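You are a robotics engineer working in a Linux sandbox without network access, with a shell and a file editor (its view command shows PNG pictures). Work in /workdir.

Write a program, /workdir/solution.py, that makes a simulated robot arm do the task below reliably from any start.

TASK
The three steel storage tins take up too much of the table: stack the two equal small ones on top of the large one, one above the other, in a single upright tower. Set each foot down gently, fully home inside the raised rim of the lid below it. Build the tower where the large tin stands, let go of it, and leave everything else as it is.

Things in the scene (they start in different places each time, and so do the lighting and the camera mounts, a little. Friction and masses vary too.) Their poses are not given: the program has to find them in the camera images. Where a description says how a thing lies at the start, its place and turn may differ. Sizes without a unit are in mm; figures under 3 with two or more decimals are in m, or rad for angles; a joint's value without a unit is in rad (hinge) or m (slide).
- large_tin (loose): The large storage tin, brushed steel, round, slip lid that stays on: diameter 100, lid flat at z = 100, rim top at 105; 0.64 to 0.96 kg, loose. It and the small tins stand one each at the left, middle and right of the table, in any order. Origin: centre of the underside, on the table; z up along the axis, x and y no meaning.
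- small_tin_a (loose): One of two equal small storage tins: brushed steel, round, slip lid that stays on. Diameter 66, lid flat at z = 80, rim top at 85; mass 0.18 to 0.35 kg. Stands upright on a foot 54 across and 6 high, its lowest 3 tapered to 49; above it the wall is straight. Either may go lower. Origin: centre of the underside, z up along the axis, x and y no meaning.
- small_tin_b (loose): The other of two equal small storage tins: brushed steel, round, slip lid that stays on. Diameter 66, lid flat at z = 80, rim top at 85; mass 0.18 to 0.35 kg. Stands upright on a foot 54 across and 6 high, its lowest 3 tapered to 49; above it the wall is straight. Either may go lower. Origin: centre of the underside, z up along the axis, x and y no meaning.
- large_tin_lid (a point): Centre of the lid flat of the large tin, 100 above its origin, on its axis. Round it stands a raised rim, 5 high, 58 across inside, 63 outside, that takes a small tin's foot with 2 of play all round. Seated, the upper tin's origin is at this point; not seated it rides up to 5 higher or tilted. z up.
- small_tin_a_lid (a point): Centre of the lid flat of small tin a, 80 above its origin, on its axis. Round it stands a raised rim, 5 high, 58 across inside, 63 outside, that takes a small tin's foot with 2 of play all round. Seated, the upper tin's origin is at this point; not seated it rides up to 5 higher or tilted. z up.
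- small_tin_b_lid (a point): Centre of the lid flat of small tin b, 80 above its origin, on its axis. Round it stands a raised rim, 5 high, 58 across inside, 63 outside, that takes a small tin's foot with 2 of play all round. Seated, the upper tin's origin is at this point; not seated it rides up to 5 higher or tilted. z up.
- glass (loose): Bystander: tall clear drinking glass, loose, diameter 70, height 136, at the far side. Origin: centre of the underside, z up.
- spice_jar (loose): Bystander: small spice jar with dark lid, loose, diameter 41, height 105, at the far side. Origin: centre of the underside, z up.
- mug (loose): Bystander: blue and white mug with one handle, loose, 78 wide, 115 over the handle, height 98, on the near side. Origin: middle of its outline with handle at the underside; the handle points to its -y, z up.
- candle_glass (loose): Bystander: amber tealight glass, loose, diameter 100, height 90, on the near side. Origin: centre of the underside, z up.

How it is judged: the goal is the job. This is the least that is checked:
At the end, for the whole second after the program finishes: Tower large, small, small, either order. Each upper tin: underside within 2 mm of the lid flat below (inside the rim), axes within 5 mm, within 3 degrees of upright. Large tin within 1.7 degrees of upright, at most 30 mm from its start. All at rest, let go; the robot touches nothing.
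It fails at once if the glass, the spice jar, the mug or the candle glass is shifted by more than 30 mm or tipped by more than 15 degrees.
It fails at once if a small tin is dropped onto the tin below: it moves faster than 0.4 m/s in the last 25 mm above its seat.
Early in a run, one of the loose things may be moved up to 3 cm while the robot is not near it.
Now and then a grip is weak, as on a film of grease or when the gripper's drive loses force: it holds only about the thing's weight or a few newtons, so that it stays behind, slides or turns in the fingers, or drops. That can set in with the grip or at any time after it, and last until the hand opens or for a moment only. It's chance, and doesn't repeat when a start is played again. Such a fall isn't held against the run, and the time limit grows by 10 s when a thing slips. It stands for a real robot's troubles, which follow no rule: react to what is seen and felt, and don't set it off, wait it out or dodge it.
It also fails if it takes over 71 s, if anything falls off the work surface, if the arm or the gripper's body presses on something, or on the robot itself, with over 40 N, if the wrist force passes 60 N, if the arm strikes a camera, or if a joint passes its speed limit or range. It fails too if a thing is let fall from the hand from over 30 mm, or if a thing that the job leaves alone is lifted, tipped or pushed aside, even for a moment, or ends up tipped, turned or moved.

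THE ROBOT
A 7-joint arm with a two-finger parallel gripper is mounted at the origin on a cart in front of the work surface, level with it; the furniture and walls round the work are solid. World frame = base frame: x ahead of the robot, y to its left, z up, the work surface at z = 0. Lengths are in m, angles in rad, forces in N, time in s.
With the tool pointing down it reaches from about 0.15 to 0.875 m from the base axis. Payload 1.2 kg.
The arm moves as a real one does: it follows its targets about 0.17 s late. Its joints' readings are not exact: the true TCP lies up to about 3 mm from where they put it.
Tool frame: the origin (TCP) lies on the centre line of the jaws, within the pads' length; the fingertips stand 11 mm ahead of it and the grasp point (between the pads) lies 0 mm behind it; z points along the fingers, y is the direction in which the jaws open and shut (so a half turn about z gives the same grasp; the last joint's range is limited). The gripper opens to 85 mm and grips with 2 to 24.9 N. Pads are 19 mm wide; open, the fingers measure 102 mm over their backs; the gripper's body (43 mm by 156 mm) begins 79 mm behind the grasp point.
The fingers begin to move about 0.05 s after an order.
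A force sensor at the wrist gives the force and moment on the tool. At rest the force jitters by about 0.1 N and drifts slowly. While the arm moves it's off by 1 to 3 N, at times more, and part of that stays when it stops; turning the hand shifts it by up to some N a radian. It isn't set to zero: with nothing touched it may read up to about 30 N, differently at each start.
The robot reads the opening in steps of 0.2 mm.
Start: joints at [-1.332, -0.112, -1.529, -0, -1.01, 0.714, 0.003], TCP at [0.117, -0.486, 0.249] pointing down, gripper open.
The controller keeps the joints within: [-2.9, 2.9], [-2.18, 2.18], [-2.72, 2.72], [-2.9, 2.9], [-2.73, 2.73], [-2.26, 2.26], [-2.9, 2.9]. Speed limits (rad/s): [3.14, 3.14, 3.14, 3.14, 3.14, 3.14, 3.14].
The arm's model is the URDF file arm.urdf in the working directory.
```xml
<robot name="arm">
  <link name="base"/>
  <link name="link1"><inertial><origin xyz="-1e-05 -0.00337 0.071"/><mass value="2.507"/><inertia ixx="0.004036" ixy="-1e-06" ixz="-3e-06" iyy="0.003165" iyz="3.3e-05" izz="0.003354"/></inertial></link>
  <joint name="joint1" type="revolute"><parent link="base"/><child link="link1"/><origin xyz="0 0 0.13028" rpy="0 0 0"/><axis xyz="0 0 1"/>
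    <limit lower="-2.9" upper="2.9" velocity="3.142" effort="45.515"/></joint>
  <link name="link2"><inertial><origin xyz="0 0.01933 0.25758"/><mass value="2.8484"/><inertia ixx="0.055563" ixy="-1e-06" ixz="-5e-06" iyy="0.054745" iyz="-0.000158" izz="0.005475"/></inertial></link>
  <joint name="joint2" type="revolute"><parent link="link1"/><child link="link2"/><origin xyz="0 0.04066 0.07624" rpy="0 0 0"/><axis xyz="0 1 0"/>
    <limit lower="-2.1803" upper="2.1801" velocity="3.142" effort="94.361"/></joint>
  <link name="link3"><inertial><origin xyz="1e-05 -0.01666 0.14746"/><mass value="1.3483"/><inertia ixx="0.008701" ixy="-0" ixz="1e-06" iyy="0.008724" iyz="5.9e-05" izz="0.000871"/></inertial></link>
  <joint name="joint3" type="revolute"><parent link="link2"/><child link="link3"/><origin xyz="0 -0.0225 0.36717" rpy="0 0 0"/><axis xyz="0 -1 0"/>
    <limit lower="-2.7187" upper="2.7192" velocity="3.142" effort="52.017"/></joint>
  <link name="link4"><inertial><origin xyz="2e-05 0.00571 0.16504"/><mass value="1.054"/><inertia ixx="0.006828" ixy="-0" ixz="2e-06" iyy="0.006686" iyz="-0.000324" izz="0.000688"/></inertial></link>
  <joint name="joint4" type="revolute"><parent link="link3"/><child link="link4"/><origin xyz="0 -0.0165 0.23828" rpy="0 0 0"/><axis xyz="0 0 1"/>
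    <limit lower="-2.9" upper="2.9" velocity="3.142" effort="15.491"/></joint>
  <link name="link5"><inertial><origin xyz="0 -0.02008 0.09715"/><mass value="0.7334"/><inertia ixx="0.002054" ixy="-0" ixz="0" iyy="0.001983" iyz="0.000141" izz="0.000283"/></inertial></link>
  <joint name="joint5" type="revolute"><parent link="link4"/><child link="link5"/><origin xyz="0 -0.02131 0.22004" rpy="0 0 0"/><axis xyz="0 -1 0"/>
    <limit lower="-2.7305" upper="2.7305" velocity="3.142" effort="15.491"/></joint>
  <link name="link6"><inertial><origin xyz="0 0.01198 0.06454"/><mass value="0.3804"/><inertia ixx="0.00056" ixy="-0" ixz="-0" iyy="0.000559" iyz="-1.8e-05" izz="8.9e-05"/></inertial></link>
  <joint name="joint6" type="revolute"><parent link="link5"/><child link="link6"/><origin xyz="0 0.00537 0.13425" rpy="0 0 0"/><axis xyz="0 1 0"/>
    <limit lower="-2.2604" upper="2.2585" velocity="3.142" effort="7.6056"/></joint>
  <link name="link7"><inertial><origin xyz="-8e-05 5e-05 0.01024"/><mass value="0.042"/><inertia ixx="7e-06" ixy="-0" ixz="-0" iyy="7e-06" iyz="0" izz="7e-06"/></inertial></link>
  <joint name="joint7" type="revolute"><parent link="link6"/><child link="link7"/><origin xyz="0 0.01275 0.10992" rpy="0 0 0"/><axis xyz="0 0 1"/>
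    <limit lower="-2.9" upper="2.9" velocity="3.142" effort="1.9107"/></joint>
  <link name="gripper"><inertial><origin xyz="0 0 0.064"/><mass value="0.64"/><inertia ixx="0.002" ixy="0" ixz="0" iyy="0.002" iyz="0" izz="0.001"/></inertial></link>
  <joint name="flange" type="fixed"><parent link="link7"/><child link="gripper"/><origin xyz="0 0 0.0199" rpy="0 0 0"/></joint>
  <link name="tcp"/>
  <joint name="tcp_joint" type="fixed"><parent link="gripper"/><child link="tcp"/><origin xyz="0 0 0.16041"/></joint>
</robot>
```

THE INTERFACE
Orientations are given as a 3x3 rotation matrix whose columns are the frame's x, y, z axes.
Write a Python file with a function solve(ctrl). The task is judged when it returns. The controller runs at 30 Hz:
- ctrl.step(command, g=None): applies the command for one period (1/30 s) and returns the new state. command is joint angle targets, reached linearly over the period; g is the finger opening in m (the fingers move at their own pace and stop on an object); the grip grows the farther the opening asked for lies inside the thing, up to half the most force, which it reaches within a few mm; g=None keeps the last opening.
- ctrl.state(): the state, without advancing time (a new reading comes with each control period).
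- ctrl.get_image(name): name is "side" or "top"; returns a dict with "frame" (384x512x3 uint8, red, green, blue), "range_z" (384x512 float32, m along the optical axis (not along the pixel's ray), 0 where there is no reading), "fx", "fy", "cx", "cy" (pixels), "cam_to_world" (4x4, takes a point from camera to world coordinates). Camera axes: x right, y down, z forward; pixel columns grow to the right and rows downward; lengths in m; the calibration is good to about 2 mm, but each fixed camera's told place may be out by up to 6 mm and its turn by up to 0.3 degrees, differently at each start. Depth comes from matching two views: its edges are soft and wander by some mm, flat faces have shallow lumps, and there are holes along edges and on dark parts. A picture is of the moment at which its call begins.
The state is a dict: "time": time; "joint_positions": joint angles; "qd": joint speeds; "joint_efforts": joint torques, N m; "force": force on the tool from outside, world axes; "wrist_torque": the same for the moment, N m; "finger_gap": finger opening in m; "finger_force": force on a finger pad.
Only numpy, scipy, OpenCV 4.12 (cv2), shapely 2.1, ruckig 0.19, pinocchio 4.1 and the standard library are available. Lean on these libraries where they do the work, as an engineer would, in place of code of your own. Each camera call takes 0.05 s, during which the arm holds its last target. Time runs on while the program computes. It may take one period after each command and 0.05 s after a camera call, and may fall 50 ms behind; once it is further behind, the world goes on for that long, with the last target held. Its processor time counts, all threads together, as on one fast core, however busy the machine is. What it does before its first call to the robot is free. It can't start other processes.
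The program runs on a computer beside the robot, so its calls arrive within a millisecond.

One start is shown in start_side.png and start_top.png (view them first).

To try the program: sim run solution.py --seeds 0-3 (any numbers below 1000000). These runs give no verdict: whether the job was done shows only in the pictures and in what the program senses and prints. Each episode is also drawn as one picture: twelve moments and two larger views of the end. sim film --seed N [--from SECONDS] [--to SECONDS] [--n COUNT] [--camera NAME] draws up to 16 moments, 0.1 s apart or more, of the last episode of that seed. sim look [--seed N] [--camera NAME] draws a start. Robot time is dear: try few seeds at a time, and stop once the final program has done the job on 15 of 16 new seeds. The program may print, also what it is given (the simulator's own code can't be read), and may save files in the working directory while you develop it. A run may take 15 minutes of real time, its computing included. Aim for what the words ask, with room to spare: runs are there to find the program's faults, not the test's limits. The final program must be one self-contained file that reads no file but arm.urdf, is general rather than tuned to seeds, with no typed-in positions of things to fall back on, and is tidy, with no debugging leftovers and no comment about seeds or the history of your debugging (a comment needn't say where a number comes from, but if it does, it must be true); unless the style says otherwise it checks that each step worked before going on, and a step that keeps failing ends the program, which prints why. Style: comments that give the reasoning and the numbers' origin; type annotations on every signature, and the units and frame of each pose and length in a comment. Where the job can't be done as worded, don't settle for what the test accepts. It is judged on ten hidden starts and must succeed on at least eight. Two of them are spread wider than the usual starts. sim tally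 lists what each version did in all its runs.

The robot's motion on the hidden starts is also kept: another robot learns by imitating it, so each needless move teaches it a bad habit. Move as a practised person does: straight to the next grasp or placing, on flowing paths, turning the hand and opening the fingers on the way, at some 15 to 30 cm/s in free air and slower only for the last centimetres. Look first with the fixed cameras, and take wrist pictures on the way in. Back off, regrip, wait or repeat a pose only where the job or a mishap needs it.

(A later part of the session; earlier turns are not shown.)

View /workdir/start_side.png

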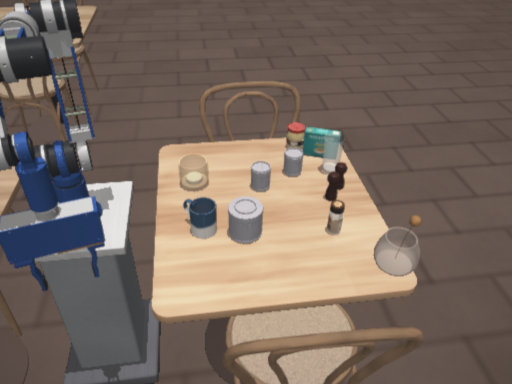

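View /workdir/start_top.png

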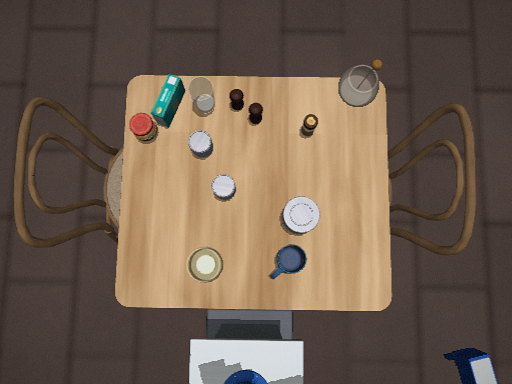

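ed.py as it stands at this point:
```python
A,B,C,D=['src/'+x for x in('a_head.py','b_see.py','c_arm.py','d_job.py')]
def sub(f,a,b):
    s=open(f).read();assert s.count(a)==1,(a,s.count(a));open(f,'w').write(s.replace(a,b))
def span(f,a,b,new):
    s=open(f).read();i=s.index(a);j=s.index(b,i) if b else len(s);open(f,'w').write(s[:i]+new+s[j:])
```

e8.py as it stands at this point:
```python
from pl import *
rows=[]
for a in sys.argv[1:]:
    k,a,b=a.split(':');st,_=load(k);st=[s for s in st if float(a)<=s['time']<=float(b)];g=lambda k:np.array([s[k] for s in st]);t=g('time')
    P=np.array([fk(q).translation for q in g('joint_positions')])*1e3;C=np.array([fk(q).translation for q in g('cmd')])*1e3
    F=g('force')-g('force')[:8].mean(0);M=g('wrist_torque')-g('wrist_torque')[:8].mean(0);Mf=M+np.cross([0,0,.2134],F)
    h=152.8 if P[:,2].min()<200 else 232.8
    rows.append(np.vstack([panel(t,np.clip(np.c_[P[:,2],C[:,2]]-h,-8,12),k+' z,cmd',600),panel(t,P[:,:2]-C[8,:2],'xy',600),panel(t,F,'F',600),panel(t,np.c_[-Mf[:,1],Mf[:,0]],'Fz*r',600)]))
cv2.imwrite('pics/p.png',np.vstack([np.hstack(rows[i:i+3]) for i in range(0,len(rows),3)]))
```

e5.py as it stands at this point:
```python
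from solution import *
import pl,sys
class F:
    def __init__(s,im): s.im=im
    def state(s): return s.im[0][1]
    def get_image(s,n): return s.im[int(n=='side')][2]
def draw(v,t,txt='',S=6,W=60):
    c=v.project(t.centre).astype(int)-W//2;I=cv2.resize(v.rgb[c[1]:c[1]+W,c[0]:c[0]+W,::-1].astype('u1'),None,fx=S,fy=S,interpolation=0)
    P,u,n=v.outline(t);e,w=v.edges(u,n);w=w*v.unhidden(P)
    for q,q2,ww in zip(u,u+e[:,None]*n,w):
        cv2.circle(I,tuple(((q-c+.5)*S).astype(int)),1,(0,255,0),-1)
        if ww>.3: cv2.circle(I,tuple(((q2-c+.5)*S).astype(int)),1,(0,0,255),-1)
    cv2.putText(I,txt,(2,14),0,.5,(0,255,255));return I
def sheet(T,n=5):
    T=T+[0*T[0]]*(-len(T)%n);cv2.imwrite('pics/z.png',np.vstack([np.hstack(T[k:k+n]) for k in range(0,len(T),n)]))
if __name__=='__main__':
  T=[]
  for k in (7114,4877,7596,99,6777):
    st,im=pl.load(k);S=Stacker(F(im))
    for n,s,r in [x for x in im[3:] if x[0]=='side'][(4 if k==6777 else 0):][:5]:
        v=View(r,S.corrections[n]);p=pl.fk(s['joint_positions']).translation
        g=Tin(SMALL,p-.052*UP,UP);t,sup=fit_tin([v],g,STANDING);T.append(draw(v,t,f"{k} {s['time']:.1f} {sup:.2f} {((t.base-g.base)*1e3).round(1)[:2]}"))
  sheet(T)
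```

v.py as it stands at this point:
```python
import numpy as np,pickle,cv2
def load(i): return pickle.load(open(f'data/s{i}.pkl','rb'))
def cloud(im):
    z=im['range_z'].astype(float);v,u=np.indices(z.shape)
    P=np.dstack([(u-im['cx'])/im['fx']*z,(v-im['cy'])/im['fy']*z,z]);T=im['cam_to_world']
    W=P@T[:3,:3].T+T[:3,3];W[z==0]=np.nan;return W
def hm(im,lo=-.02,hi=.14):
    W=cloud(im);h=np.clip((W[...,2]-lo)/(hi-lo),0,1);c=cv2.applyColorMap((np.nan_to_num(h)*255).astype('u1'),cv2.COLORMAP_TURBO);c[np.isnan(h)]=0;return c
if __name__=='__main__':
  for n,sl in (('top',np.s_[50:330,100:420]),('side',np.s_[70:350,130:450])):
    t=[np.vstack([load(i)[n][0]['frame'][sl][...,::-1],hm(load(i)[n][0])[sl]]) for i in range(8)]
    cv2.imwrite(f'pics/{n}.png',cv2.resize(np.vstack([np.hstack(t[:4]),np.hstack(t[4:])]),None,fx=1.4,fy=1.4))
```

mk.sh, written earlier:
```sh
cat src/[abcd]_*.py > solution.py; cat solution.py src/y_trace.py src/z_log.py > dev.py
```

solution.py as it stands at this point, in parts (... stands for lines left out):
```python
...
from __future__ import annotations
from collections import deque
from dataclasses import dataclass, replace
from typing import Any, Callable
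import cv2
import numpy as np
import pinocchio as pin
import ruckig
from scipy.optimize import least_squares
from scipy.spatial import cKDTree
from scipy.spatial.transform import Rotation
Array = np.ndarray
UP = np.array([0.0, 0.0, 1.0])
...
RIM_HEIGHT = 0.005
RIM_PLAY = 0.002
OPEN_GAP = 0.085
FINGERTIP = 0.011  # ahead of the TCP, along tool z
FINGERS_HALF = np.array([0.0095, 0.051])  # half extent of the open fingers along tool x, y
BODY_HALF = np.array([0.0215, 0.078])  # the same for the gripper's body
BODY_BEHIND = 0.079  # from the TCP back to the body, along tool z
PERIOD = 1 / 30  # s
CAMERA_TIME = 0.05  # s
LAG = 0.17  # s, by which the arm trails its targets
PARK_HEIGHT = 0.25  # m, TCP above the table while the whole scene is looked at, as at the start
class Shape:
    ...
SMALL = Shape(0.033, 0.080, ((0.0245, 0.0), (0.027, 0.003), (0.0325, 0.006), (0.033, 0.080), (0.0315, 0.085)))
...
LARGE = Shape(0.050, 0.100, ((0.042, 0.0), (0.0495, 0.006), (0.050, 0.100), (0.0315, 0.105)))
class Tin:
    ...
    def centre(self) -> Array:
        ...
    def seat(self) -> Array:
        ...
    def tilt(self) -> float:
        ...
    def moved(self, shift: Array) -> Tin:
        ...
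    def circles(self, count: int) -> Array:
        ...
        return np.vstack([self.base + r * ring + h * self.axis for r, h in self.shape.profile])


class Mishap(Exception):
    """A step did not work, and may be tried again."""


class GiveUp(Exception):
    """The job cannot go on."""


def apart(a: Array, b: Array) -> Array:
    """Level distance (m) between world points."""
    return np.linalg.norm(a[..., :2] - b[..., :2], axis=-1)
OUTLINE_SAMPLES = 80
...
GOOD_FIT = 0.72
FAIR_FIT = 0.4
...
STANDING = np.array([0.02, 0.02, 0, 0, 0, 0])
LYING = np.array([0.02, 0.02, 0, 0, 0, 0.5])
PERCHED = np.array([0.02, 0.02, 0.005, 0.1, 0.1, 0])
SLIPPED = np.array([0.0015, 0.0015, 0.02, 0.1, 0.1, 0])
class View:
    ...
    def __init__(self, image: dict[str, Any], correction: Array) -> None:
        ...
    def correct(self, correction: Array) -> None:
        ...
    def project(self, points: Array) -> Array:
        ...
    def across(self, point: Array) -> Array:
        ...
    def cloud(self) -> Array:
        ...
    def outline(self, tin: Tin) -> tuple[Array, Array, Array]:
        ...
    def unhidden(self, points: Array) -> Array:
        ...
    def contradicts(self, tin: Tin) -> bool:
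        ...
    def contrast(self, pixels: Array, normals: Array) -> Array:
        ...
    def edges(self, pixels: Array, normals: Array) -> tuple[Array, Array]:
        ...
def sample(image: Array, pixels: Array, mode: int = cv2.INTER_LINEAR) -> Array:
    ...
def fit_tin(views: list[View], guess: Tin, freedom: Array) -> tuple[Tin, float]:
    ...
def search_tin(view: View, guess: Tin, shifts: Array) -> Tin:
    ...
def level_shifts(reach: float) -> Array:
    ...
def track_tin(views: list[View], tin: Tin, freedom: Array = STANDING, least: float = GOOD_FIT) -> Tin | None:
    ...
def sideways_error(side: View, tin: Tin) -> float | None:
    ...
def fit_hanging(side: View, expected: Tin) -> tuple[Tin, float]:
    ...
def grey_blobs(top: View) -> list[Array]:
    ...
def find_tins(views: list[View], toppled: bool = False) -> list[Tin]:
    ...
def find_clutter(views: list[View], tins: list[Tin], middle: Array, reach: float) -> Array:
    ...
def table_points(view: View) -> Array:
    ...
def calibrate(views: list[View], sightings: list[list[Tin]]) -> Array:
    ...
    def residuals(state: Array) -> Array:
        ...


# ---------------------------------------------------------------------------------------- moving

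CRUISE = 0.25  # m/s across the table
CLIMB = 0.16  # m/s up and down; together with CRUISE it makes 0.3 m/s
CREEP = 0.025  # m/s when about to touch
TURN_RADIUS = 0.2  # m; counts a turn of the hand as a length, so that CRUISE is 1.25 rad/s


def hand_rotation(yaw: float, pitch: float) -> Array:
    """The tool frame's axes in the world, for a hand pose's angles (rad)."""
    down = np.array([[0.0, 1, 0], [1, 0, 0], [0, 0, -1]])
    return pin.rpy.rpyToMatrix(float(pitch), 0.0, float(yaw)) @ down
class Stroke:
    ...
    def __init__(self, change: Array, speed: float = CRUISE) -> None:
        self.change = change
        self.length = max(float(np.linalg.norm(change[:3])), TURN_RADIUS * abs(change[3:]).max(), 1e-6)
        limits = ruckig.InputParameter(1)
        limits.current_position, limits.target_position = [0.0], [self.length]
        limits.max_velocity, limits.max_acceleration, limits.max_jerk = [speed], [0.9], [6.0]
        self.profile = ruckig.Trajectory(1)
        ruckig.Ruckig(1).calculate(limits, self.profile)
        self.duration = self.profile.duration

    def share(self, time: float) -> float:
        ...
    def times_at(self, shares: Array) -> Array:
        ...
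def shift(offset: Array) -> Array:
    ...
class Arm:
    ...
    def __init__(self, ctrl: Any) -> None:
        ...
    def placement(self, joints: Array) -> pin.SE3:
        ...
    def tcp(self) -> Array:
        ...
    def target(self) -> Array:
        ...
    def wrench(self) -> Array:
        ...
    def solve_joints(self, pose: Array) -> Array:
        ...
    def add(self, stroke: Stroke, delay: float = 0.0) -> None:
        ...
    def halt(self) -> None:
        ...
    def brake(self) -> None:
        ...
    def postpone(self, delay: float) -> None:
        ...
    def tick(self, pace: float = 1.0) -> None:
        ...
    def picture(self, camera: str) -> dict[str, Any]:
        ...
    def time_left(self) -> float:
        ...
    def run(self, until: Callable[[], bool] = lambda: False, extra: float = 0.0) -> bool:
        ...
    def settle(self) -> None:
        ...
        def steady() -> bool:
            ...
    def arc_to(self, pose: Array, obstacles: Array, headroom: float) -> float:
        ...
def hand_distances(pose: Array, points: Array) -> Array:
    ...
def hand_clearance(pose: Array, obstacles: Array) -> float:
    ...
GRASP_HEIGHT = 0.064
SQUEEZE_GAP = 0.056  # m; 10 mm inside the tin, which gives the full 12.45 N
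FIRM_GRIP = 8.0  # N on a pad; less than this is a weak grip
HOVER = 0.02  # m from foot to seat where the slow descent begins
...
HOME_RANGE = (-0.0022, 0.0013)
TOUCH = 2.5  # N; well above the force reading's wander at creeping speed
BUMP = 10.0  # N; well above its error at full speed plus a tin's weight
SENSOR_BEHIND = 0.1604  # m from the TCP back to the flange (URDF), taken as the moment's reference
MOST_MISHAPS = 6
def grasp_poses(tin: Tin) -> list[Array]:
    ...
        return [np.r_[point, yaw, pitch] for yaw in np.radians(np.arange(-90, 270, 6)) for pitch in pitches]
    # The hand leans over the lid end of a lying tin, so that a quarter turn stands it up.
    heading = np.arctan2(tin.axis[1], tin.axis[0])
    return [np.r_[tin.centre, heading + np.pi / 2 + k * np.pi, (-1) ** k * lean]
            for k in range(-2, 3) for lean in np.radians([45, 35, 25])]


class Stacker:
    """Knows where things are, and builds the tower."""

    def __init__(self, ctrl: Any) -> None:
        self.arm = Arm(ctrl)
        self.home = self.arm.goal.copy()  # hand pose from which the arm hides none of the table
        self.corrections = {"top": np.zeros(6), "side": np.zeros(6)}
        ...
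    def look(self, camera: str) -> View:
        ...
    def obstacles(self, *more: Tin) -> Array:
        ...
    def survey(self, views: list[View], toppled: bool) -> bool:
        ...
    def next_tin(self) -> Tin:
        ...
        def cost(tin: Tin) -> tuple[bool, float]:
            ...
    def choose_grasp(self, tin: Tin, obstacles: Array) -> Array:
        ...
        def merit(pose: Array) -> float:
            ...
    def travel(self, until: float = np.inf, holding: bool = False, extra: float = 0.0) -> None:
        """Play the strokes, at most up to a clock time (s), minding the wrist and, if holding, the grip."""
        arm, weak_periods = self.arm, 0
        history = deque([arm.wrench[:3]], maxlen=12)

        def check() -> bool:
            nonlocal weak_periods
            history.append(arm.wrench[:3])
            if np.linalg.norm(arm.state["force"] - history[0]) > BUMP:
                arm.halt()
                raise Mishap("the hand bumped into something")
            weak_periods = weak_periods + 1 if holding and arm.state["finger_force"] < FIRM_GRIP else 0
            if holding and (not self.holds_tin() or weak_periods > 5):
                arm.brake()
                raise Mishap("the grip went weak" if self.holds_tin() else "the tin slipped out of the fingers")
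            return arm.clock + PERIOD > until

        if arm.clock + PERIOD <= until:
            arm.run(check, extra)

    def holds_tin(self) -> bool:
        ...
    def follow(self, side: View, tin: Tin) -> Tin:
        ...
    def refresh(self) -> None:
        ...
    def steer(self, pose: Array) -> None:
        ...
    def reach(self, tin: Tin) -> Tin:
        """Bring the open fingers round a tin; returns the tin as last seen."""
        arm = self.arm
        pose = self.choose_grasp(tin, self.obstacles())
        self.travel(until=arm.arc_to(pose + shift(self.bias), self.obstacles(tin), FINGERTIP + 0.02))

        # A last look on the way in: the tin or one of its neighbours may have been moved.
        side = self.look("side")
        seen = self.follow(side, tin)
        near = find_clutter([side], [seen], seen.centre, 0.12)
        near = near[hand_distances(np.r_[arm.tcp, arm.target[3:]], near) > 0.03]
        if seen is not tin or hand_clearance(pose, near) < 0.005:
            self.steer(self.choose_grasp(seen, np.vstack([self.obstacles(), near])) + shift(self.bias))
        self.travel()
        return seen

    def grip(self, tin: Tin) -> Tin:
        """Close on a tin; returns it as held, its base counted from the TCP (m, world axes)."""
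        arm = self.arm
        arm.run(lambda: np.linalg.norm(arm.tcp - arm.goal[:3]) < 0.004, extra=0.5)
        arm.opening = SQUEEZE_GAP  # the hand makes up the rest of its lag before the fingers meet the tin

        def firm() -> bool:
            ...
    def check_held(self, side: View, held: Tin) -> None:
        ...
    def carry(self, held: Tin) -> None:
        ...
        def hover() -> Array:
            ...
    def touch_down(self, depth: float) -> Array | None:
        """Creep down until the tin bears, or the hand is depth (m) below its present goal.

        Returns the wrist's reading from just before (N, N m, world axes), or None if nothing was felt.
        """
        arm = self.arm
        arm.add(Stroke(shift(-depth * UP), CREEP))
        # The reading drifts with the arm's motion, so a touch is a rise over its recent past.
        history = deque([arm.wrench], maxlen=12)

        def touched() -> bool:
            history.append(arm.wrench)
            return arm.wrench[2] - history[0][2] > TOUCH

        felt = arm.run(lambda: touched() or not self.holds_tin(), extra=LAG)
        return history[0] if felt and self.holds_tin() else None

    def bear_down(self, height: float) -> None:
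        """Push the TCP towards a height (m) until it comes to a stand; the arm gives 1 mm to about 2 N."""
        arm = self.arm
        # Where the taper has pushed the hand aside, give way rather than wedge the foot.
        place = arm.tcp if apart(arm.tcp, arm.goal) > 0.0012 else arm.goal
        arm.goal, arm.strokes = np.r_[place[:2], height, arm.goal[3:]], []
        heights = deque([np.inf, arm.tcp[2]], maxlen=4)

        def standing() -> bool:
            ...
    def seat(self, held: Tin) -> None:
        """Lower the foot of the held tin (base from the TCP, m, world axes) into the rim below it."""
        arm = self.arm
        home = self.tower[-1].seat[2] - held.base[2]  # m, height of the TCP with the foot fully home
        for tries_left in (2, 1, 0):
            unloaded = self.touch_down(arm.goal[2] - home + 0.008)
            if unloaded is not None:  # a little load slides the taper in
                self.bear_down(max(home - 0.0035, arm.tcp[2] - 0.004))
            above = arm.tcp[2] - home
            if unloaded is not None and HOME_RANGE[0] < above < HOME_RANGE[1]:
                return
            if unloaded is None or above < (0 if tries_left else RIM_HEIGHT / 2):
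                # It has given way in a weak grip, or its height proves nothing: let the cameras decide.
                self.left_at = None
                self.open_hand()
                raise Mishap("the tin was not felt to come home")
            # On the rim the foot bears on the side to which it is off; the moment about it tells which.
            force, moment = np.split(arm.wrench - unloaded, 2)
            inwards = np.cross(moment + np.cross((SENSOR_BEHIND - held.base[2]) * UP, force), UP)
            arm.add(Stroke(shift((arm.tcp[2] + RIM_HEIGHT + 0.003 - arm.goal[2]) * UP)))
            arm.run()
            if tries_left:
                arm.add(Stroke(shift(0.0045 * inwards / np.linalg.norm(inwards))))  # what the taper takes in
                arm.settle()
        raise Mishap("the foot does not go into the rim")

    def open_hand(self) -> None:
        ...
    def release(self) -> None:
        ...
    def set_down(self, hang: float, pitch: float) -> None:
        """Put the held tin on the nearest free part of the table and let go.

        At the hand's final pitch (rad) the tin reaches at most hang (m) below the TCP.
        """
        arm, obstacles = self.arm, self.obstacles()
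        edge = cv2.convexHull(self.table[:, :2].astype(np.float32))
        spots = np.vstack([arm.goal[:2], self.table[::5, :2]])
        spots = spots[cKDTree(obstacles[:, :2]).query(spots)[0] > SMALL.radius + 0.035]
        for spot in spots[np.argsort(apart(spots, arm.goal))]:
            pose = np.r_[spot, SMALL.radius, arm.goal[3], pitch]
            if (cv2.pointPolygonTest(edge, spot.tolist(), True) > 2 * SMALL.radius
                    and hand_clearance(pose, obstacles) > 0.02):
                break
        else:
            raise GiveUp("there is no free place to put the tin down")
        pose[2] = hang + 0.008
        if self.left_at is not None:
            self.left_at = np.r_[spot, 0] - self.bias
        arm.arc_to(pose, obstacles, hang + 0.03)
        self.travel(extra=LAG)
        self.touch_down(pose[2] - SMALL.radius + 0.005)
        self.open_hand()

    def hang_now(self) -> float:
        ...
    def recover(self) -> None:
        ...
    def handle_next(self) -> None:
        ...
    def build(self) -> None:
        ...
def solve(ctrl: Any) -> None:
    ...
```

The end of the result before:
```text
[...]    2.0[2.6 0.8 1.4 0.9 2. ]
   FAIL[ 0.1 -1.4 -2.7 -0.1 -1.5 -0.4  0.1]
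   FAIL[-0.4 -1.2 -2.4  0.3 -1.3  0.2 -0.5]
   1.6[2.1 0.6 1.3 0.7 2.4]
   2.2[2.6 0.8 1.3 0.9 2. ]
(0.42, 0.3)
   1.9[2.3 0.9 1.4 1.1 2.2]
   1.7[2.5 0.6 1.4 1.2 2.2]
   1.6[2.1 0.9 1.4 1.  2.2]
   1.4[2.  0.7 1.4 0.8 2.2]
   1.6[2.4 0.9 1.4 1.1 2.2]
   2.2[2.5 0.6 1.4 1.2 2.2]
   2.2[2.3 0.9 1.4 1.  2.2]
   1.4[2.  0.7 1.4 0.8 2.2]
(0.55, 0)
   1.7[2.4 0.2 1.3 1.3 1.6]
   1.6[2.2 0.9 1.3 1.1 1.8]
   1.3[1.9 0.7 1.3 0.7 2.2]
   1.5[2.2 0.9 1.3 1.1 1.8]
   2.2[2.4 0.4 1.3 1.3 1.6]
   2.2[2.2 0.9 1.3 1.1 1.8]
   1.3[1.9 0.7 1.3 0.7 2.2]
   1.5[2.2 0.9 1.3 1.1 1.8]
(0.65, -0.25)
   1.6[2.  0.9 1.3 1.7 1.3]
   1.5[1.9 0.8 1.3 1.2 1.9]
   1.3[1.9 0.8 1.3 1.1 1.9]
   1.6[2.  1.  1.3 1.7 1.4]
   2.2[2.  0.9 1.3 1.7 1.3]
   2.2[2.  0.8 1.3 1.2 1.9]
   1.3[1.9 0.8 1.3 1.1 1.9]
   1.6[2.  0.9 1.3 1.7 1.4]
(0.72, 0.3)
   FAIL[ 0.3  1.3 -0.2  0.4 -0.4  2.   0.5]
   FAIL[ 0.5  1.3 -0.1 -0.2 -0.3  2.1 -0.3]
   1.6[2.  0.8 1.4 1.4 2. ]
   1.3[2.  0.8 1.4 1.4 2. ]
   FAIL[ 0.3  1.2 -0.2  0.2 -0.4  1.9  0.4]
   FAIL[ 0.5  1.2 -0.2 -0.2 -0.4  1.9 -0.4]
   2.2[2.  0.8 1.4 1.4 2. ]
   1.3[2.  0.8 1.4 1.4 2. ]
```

```bash
cd /workdir; python3 - <<'E'
from ed import *
sub(C,"TURN_RADIUS = 0.2  # m; counts a turn of the hand as a length, so that CRUISE is 1.25 rad/s","""# m; these count yaw and pitch as lengths. Pitch is the slower, as it swings the wrist round the TCP.
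TURN_RADII = np.array([0.2, 0.35])""")
sub(C,"TURN_RADIUS * abs(change[3:]).max()","abs(TURN_RADII * change[3:]).max()")
sub(D,"        for spot in spots[np.argsort","""        if pitch:  # a leaning hand puts the wrist 0.2 m nearer or further, so stay at middle reach
            spots = spots[abs(np.linalg.norm(spots, axis=1) - 0.57) < 0.08]
        for spot in spots[np.argsort""")
E
sh mk.sh
cat > src/v_verify.py <<'E'

_build=Stacker.build
def build(self):
    _build(self);a=self.arm;t=a.state['time']
    a.add(Stroke(shift(np.r_[(.3/np.linalg.norm(a.goal[:2])-1)*a.goal[:2],0]),.4));a.run(extra=.2)
    V=[self.look('top'),self.look('side')];L,_=fit_tin(V,self.tower[0],STANDING);u,s=fit_tin(V,Tin(SMALL,L.base+.18*UP,UP),PERCHED)
    print('\n  VERIFY done at %.1f: top tin off'%t,((u.centre-L.base-.2225*UP)*1e3).round(1),'tilt %.3f sup %.2f'%(u.tilt,s),'large',(L.base*1e3).round(1))
Stacker.build=build
E
cat > src/w_aim.py <<'E'

_g=Stacker.grip;_n=[]
def g(self,tin):
    h=_g(self,tin);_n.append(1);return h.moved(np.cross(UP,self.side_across)*{1:.007,2:-.007}.get(len(_n),0))
Stacker.grip=g
E
cat > src/w_lie.py <<'E'

_b2=Stacker.build
def b2(self):
    a=self.arm;t=min(self.loose,key=lambda t:abs(t.base[1]));self.loose.remove(t);yaw=(t.base[0]*1e3%2-1)*.0+(.9 if t.base[1]>0.1 else -.3);s=1 if t.base[1]>.1 else -1
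    a.arc_to(np.r_[t.centre,yaw,s*np.pi/4],self.obstacles(t),.04);a.run();self.grip(t);self.set_down(.04,-s*np.pi/4);self.left_at=None;self.surveyed=False;print('laid at',a.state['time']);_b2(self)
Stacker.build=b2
E
cat > src/w_drop.py <<'E'

_t=Arm.tick;_d=[]
def tk(self,pace=1.):
    if self.opening==SQUEEZE_GAP and len(_d)<4 and (_d or self.tcp[2]>.175):
        _d.append(1);self.opening=.075;_t(self,pace);self.opening=SQUEEZE_GAP
    else: _t(self,pace)
Arm.tick=tk
E
cat >> mk.sh <<'E'
for n in aim lie drop; do cat solution.py src/y_trace.py src/v_verify.py src/w_$n.py src/z_log.py > t_$n.py; done
E
sh mk.sh; sim run t_aim.py --seeds 5,7 | grep -v drawn;  sim run t_lie.py --seeds 1,3; sim run t_drop.py --seeds 6
```

```text
seed 5: ran (25.93 s, 0.05 s of it while the program computed)
  peaks (forces smoothed over 0.04 s; joint_speed as a share of its limit): {'wrist_N': 7.3, 'joint_speed': 0.31}
  printed:
      SURVEY True 1 [ 534.2 -194.3    0. ] [675.8 -15.3   0. ] [490.1 210.8   0. ]
       se grip -1.2;   refresh [-0.1 -0.2] [ 18.7 -13.6]
       hang dz -4.2 tilt 0.04 sup 0.89;   hang dz -6.2 tilt 0.02 sup 0.75;   se carry -0.0;   se carry -0.6;
      TOUCH t 8.0 dz 4.4 -> 3.1 dxy [1.2 3.3] F [-0.8  2.5  8.4] yaw -0.10 bias [ 2.2 -0.2]
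    
      TOUCH t 10.5 dz 0.6 -> -0.1 dxy [ 0.5 -1.5] F [-1.6  1.3  8.5] yaw -0.10 bias [ 2.2 -0.2]
       se release -0.0;   se release 1.3;   refresh [ 0.4 -0.5] [ 0.2 -0.3]
       se grip -1.6;   refresh [-0.2  0.4]
       hang dz 3.6 tilt 0.03 sup 0.78;   hang dz 2.7 tilt 0.06 sup 0.62;   se carry 1.4;   se carry -0.6;
      TOUCH t 16.9 dz 4.9 -> 4.4 dxy [ 1.6 -0.1] F [-0.9  0.2  9.5] yaw 0.21 bias [4.5 0.3]
    
      TOUCH t 19.1 dz 4.5 -> 3.6 dxy [ 0.4 -2.2] F [-0.3  0.   6.7] yaw 0.21 bias [4.5 0.3]
    
      TOUCH t 21.9 dz 3.4 -> 1.0 dxy [ 1.9 -1.7] F [ 0.6 -0.4  3. ] yaw 0.21 bias [4.5 0.3]
       se release 0.5;   se release -0.2;
      VERIFY done at 23.0: top tin off [-0.9  1.2 -1.4] tilt 0.005 sup 0.70 large [ 534.3 -194.4    0. ]
    The tower stands.
    log 969 t 24.63
seed 7: ran (24.91 s, 0.14 s of it while the program computed)
  peaks (forces smoothed over 0.04 s; joint_speed as a share of its limit): {'wrist_N': 7.1, 'joint_speed': 0.32}
  printed:
      SURVEY True 1 [ 540.1 -130.8    0. ] [656.5  73.6   0. ] [401.6 328.7   0. ]
       se grip -5.4;   refresh [-0.  -0.1] [22.8  8.1]
       hang dz -1.0 tilt 0.03 sup 0.82;   hang dz -3.6 tilt 0.03 sup 0.70;   se carry 0.1;   se carry 1.1;
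      TOUCH t 8.7 dz 0.1 -> 0.0 dxy [ 0.1 -0.5] F [-0.3  0.4  8.5] yaw -0.10 bias [ 6.7 -0.7]
       se release 0.1;   se release 0.6;   refresh [-0.1 -0.2] [-0.  0.]
       se grip 0.3;   refresh [0.1 0.1]
       hang dz 5.1 tilt 0.01 sup 0.83;   hang dz 5.8 tilt 0.05 sup 0.68;   se carry 0.3;   se carry 0.7;
      TOUCH t 15.3 dz 4.9 -> 4.7 dxy [-0.1 -0.4] F [-0.8  0.1  8.4] yaw -0.52 bias [ 6.8 -0.7]
    
      TOUCH t 17.6 dz 4.4 -> 2.9 dxy [ 1. -1.] F [-0.6 -0.   8.6] yaw -0.52 bias [ 6.8 -0.7]
    
      TOUCH t 19.8 dz 3.1 -> 2.3 dxy [ 0.8 -1.3] F [-1.5  0.5  9.1] yaw -0.52 bias [ 6.8 -0.7]
    20.0 s: the tin was not felt to come home
      SURVEY True 3 [ 540.2 -130.9    0. ] [ 540.2 -130.9  100. ] [ 540.2 -130.9  180. ]
    
      VERIFY done at 22.6: top tin off [-0.4 -1.9  0.4] tilt 0.012 sup 0.67 large [ 540.2 -131.     0. ]
    The tower stands.
    log 8076 t 23.61
2 run
seed 1: ran (38.47 s, 0.25 s of it while the program computed)
  peaks (forces smoothed over 0.04 s; joint_speed as a share of its limit): {'wrist_N': 8.22, 'joint_speed': 0.45}
  printed:
      SURVEY True 1 [559.8 299.7   0. ] [ 567.5 -267.1    0. ] [503.  127.8   0. ]
       se grip -0.0;   refresh [-0.1 -0. ] [ -8.7 -18.7]
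    laid at 9.0
      SURVEY True 1 [559.8 299.6   0. ] [555.8  48.5  33. ][-0.79  0.62  0.  ] [ 558.7 -285.7    0. ]
       se grip -3.2;   refresh [0.  0.1] unseen
       hang dz -1.1 tilt 0.04 sup 0.87;   hang dz 0.9 tilt 0.02 sup 0.95;   se carry 0.0;   se carry 0.9;
      TOUCH t 19.2 dz 0.1 -> 0.0 dxy [ 0.5 -0.5] F [-1.  -0.5  8.1] yaw -0.10 bias [ 4.5 -0.3]
       se release -0.0;   se release 1.0;   refresh [0.2 0.4] unseen
       se grip 0.2;   refresh [-0.  -0.2]
       se grip -0.1;   refresh [ 0. -0.]
       hang dz 5.8 tilt 0.01 sup 0.54;   hang dz 0.3 tilt 0.01 sup 0.92;   se carry 0.8;   se carry 1.0;
      TOUCH t 34.2 dz 0.0 -> -0.0 dxy [ 0.2 -0.2] F [-1.1 -0.7  9.2] yaw -0.10 bias [ 4.  -0.3]
       se release 0.7;   se release 1.8;
      VERIFY done at 35.3: top tin off [ 2.1  1.2 -1.8] tilt 0.029 sup 0.88 large [559.9 299.7   0. ]
    The tower stands.
    log 4877 t 37.1
seed 3: ran (40.6 s, 0.32 s of it while the program computed)
  peaks (forces smoothed over 0.04 s; joint_speed as a share of its limit): {'wrist_N': 8.42, 'joint_speed': 0.4}
  printed:
      SURVEY True 1 [557.4 303.6   0. ] [547.3  50.    0. ] [ 543.4 -192.3    0. ]
       se grip 0.4;   refresh [0.3 1.7] [-19.9   0.3]
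    laid at 8.8
      SURVEY True 1 [557.3 303.7   0. ] [ 523.3 -191.8    0. ] [558.7  95.   33. ][-0.29 -0.96  0.  ]
       se grip -0.4;   refresh [0. 0.] unseen
       hang dz -0.5 tilt 0.01 sup 0.89;   hang dz 0.1 tilt 0.03 sup 0.95;   se carry 0.1;   se carry 1.1;
      TOUCH t 18.9 dz 1.4 -> -0.0 dxy [0.3 0.4] F [-0.3  1.2  9.5] yaw -0.21 bias [ 1.6 -0.4]
       se release 0.1;   se release 1.9;   refresh [0.5 1.4] unseen
       se grip 0.4;   refresh [0. 0.]
      SURVEY True 2 [557.4 303.7   0. ] [557.4 303.7 100. ] [615.5  28.4   0. ]
       se grip 0.0;   refresh [0. 0.]
       hang dz 0.3 tilt 0.01 sup 0.88;   hang dz -0.0 tilt 0.02 sup 0.82;   se carry 1.7;   se carry 1.9;
      TOUCH t 36.5 dz 0.1 -> 0.0 dxy [ 0.1 -0. ] F [-1.1 -0.6  9.3] yaw -0.21 bias [ 1.7 -0.4]
       se release 1.7;   se release 1.4;
      VERIFY done at 37.6: top tin off [ 0.8 -2.4  0.1] tilt 0.009 sup 0.79 large [557.5 303.7   0. ]
    The tower stands.
    log 99 t 39.3
seed 1 drawn, picture: /workdir/pics/film_22_1.png
seed 3 drawn, picture: /workdir/pics/film_22_3.png
2 run
seed 6: ran (23.32 s)
  peaks (forces smoothed over 0.04 s; joint_speed as a share of its limit): {'wrist_N': 7.25, 'joint_speed': 0.31}
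  printed:
      SURVEY True 1 [ 537.3 -154.7    0. ] [613.4 115.6   0. ] [512.   82.8   0. ]
       se grip -1.9;   refresh [0.1 0.1] [-0.7 -0.5]
    5.6 s: the tin slipped out of the fingers
       se grip 0.1;   refresh [-0. -0.] [0.4 0.1]
       hang dz 1.0 tilt 0.05 sup 0.97;   hang dz 1.2 tilt 0.04 sup 0.97;   se carry 0.0;   se carry -0.1;
      TOUCH t 10.7 dz 0.1 -> 0.0 dxy [0.2 0.1] F [-0.8 -0.   6.2] yaw -0.21 bias [ 3.1 -0.7]
       se release -0.1;   se release 0.3;   refresh [0. 0.] [0.2 0.3]
       se grip 0.3;   refresh [-0.   0.1]
    14.6 s: the tin slipped out of the fingers
       se grip 0.1;   refresh [ 0. -0.]
       hang dz 1.7 tilt 0.05 sup 0.98;   hang dz 1.2 tilt 0.05 sup 0.99;   se carry 0.2;   se carry -0.0;
      TOUCH t 19.3 dz 0.2 -> 0.1 dxy [0.3 0.1] F [-0.5  0.1  7.2] yaw -0.21 bias [ 3.1 -0.7]
       se release 0.5;   se release 0.3;
      VERIFY done at 20.4: top tin off [0.4 1.6 0.2] tilt 0.010 sup 0.75 large [ 537.4 -154.9    0. ]
    The tower stands.
    log 8769 t 22.02
seed 6 drawn, picture: /workdir/pics/film_23_6.png
1 run
```

View /workdir/pics/film_22_3.png

```bash
cd /workdir; python3 e8.py 969:7:10.7 969:15.9:22.2 8076:14.4:20.2; cat > e14.py <<'E'
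from e5 import *
import solution as so
for k in (4877,99):
    st,im=pl.load(k);S=Stacker(F(im))
    for i,(n,s,r) in enumerate(im[:-1]):
        if n=='top' and 9<s['time']<14 and im[i+1][1]['time']-s['time']<.1:
            V=[View(r,S.corrections[n]),View(im[i+1][2],S.corrections['side'])]
            for t in find_tins(V,True):
                if t.tilt>1: print(k,fit_tin(V,t,LYING)[1],fit_tin(V,Tin(SMALL,t.base+.085*t.axis,-t.axis),LYING)[1])
                elif t.shape is SMALL: print(k,'upright/inverted',fit_tin(V,t,STANDING)[1],fit_tin(V,Tin(SMALL,t.base+.085*t.axis,-t.axis),STANDING)[1])
import v
for i in range(8):
    d=v.load(i);S=Stacker(F([('top',d['s'],d['top'][0]),('side',0,d['side'][0])]));V=[S.look('top'),S.look('side')]
    print(i,len(find_tins(V,True)),[(round(fit_tin(V,t,STANDING)[1],2),round(fit_tin(V,Tin(SMALL,t.base+.085*t.axis,-t.axis),STANDING)[1],2)) for t in S.loose],[len(b) for b in grey_blobs(V[0])])
E
python3 e14.py
```

View /workdir/pics/p.png

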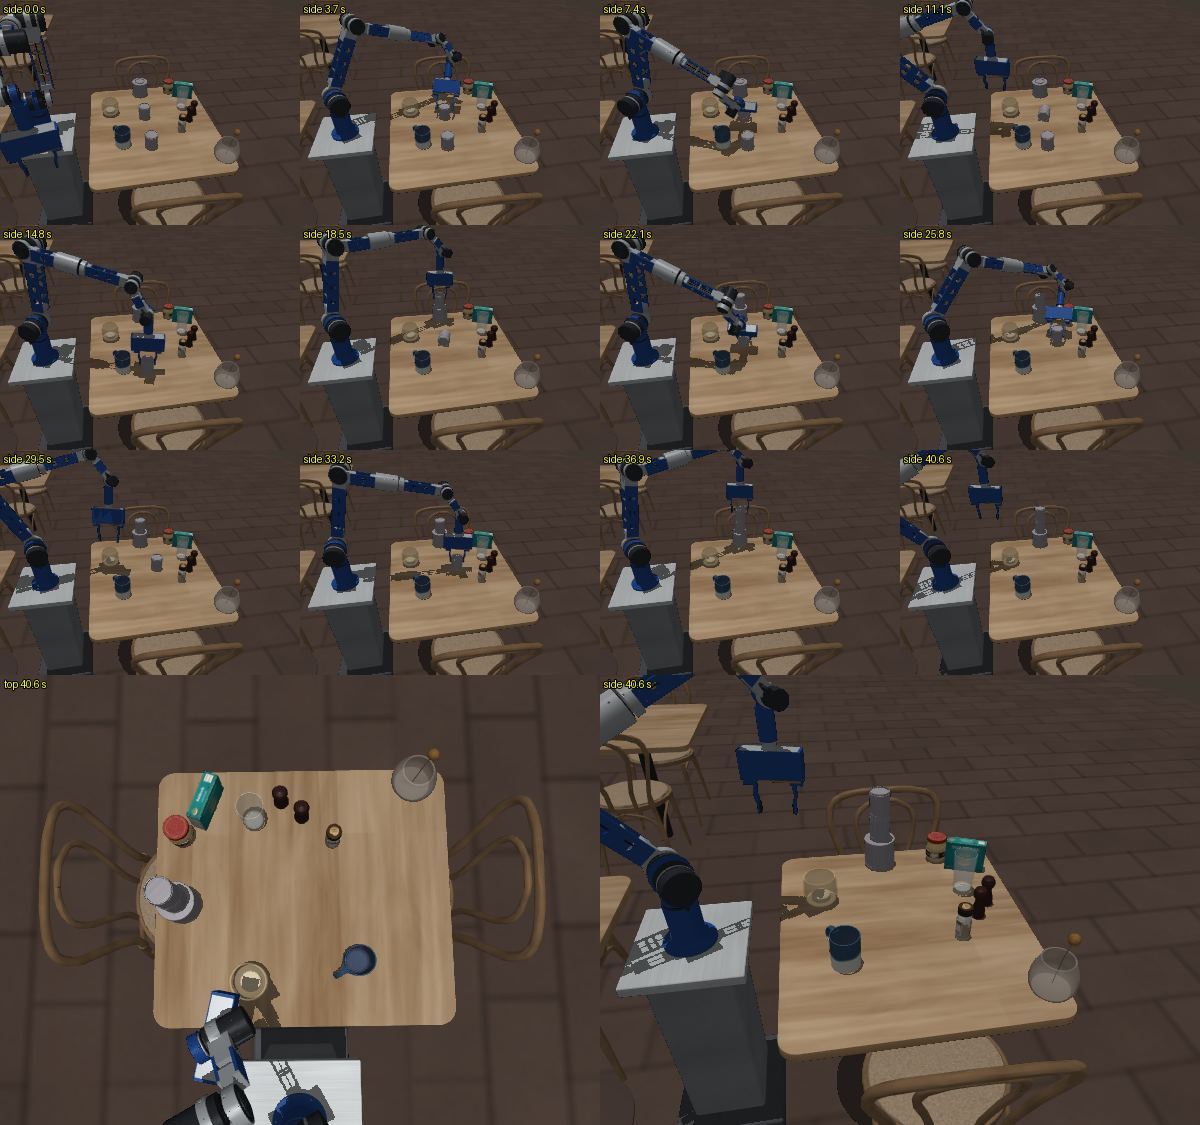

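```text
4877 1.0 0.8062499761581421
4877 upright/inverted 0.981249988079071 0.699999988079071
99 upright/inverted 0.9437500238418579 0.7232704162597656
99 0.9375 0.831250011920929
0 3 [(0.99, 0.77), (0.98, 0.74)] [151, 255, 97, 124]
1 3 [(0.99, 0.69), (0.98, 0.86)] [94, 274, 109, 110]
2 3 [(0.99, 0.77), (0.98, 0.76)] [150, 252, 100, 105]
3 3 [(0.96, 0.81), (0.94, 0.77)] [145, 253, 99, 110]
4 3 [(0.99, 0.78), (0.98, 0.82)] [148, 105, 246, 116]
5 3 [(0.96, 0.69), (0.96, 0.74)] [134, 103, 252, 111]
6 3 [(1.0, 0.77), (1.0, 0.74)] [133, 97, 247, 96]
7 3 [(1.0, 0.73), (0.98, 0.83)] [159, 105, 259, 117]
```

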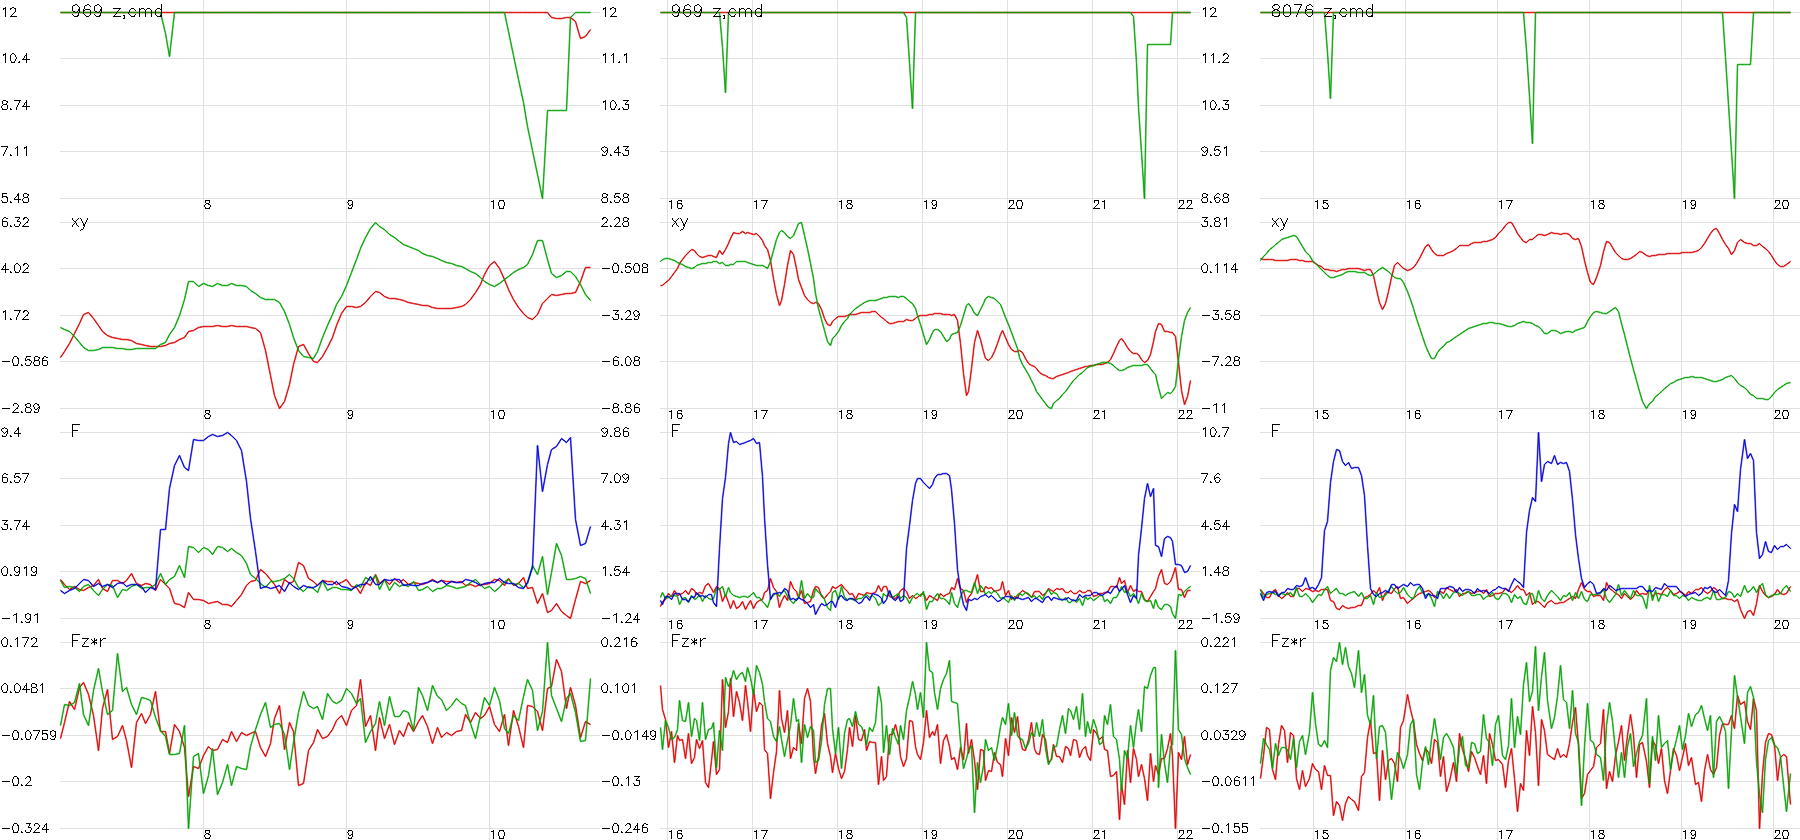

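```bash
cd /workdir; python3 - <<'E'
from ed import *
sub(D,"                arm.add(Stroke(shift(0.0045 * inwards / np.linalg.norm(inwards))))  # what the taper takes in\n","""                # The taper takes in 4.5 mm, so a foot on the very top of the rim is off by more.
                step = 0.0065 if above > RIM_HEIGHT - 0.001 else 0.004
                arm.add(Stroke(shift(step * inwards)))
""")
span(D,"            # On the rim the foot bears","            arm.add(Stroke(shift((arm.tcp[2] + RIM","""            # On the rim the foot bears on the side to which it is off.
            inwards = -bearing_side(arm.wrench - unloaded, -held.base[2])
""")
sub(D,"class Stacker:",'''def bearing_side(wrench: Array, depth: float) -> Array:
    """Level unit vector (world) from the upright hand's axis to a contact depth (m) below the TCP.

    wrench is the contact's force (N) and moment (N m) at the wrist, in world axes.
    """
    side = np.cross(UP, wrench[3:] + np.cross((SENSOR_BEHIND + depth) * UP, wrench[:3]))
    return side / max(np.linalg.norm(side), 1e-9)


class Stacker:''')
sub(A,"class GiveUp",'''class Bump(Mishap):
    """The hand met something, with this force (N) and moment (N m) at the wrist, in world axes."""

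    def __init__(self, wrench: Array) -> None:
        super().__init__("the hand bumped into something")
        self.wrench = wrench


class GiveUp''')
span(D,"        history = deque([arm.wrench[:3]], maxlen=12)","            return arm.clock + PERIOD",'''        history = deque([arm.wrench], maxlen=12)

        def check() -> bool:
            nonlocal weak_periods
            history.append(arm.wrench)
            jolt = arm.wrenches[-1] - history[0]
            if np.linalg.norm(jolt[:3]) > BUMP:
                arm.halt()
                raise Bump(jolt)
            if holding and not self.holds_tin():
                arm.opening = OPEN_GAP  # closed fingers could come down on its lid
                arm.brake()
                raise Mishap("the tin slipped out of the fingers")
            weak_periods = weak_periods + 1 if holding and arm.state["finger_force"] < FIRM_GRIP else 0
            if weak_periods > 5:
                arm.brake()
                raise Mishap("the grip went weak")
''')
sub(D,"        self.travel()\n        return seen",'''        try:
            self.travel()
        except Bump as bump:
            if seen.tilt == 0:  # a fingertip has landed on the lid, so the tin stands more to that side
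                jaws = hand_rotation(*arm.goal[3:])[:, 1]
                self.bias += 0.008 * np.sign(bearing_side(bump.wrench, FINGERTIP) @ jaws) * jaws
                arm.add(Stroke(shift(0.02 * UP), CLIMB))
            raise
        return seen''')
E
cat > src/w_bump.py <<'E'

_b2=Stacker.build
def b2(self):
    self.bias=self.bias-.012*self.side_across;_b2(self)
Stacker.build=b2
_t=Arm.tick;_d=[]
def tk(self,pace=1.):
    _t(self,pace)
    if self.opening==SQUEEZE_GAP and len(_d)<30 and (_d or self.tcp[2]>.225): _d.append(1);self.state=dict(self.state,finger_force=3.)
Arm.tick=tk
E
sed -i 's/aim lie drop/aim lie drop bump/' mk.sh; sh mk.sh; sim run t_bump.py --seeds 8; cat > e15.py <<'E'
from e5 import *
import v
for i in range(8):
    d=v.load(i);S=Stacker(F([('top',d['s'],d['top'][0]),('side',0,d['side'][0])]));o=[]
    for n,h in(('top',.08),('side',.08),('side',.02)):
        V=S.look(n);u=V.project(S.loose[0].base+h*UP).astype(int);c=V.rgb[u[1]-2:u[1]+3,u[0]-2:u[0]+3].mean((0,1));o.append(f'{c.round()} b/r {c[2]/c[0]:.2f}')
    print(i,*o)
E
python3 e15.py
```

```text
seed 8: ran (24.55 s)
  peaks (forces smoothed over 0.04 s; joint_speed as a share of its limit): {'wrist_N': 10.45, 'joint_speed': 0.31}
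  printed:
      SURVEY True 1 [655.5 -45.7   0. ] [ 488.8 -171.5    0. ] [614.1 268.6   0. ]
      MOVED 0.08 [16.4  4.4  0. ]
    2.7 s: the hand bumped into something
       se grip -3.0;   refresh [ 0. -0.] [0. 0.]
       hang dz -0.5 tilt 0.09 sup 0.80;   hang dz 0.1 tilt 0.02 sup 0.80;   se carry 0.2;   se carry 0.7;
      TOUCH t 7.9 dz -0.1 -> -0.1 dxy [ 0.7 -0. ] F [-1.2  0.2  9. ] yaw -0.10 bias [0.2 0.5]
       se release 0.3;   se release 1.4;   refresh [0. 0.] [0.  0.1]
       se grip 0.7;   refresh [ 0.3 -0. ]
    12.8 s: the grip went weak
       hang dz 0.7 tilt 0.04 sup 0.84;   se grip 0.3;   refresh [-0.   0.2]
       hang dz 1.4 tilt 0.02 sup 0.91;   hang dz 2.0 tilt 0.01 sup 0.95;   se carry 1.1;   se carry -0.6;
      TOUCH t 20.3 dz 0.1 -> 0.1 dxy [0.4 0.2] F [-0.5 -0.2  6.7] yaw -0.10 bias [-1.4  0.6]
       se release 1.4;   se release 1.1;
      VERIFY done at 21.4: top tin off [1.3 1.3 0.5] tilt 0.018 sup 0.76 large [655.6 -45.8   0. ]
    The tower stands.
    log 9685 t 23.25
seed 8 drawn, picture: /workdir/pics/film_24_8.png
1 run
0 [227. 230. 234.] b/r 1.03 [214. 214. 216.] b/r 1.01 [123. 124. 125.] b/r 1.02
1 [199. 205. 203.] b/r 1.02 [210. 207. 204.] b/r 0.97 [137. 136. 134.] b/r 0.98
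2 [231. 233. 234.] b/r 1.01 [232. 232. 232.] b/r 1.00 [141. 141. 142.] b/r 1.00
3 [232. 229. 237.] b/r 1.02 [203. 195. 200.] b/r 0.98 [102.  98. 100.] b/r 0.99
4 [221. 220. 231.] b/r 1.05 [203. 196. 202.] b/r 0.99 [114. 107. 107.] b/r 0.94
5 [233. 227. 235.] b/r 1.01 [228. 219. 222.] b/r 0.97 [115. 108. 110.] b/r 0.96
6 [224. 223. 225.] b/r 1.01 [222. 218. 226.] b/r 1.02 [126. 123. 130.] b/r 1.03
7 [192. 199. 200.] b/r 1.04 [225. 225. 223.] b/r 0.99 [122. 117. 112.] b/r 0.92
```

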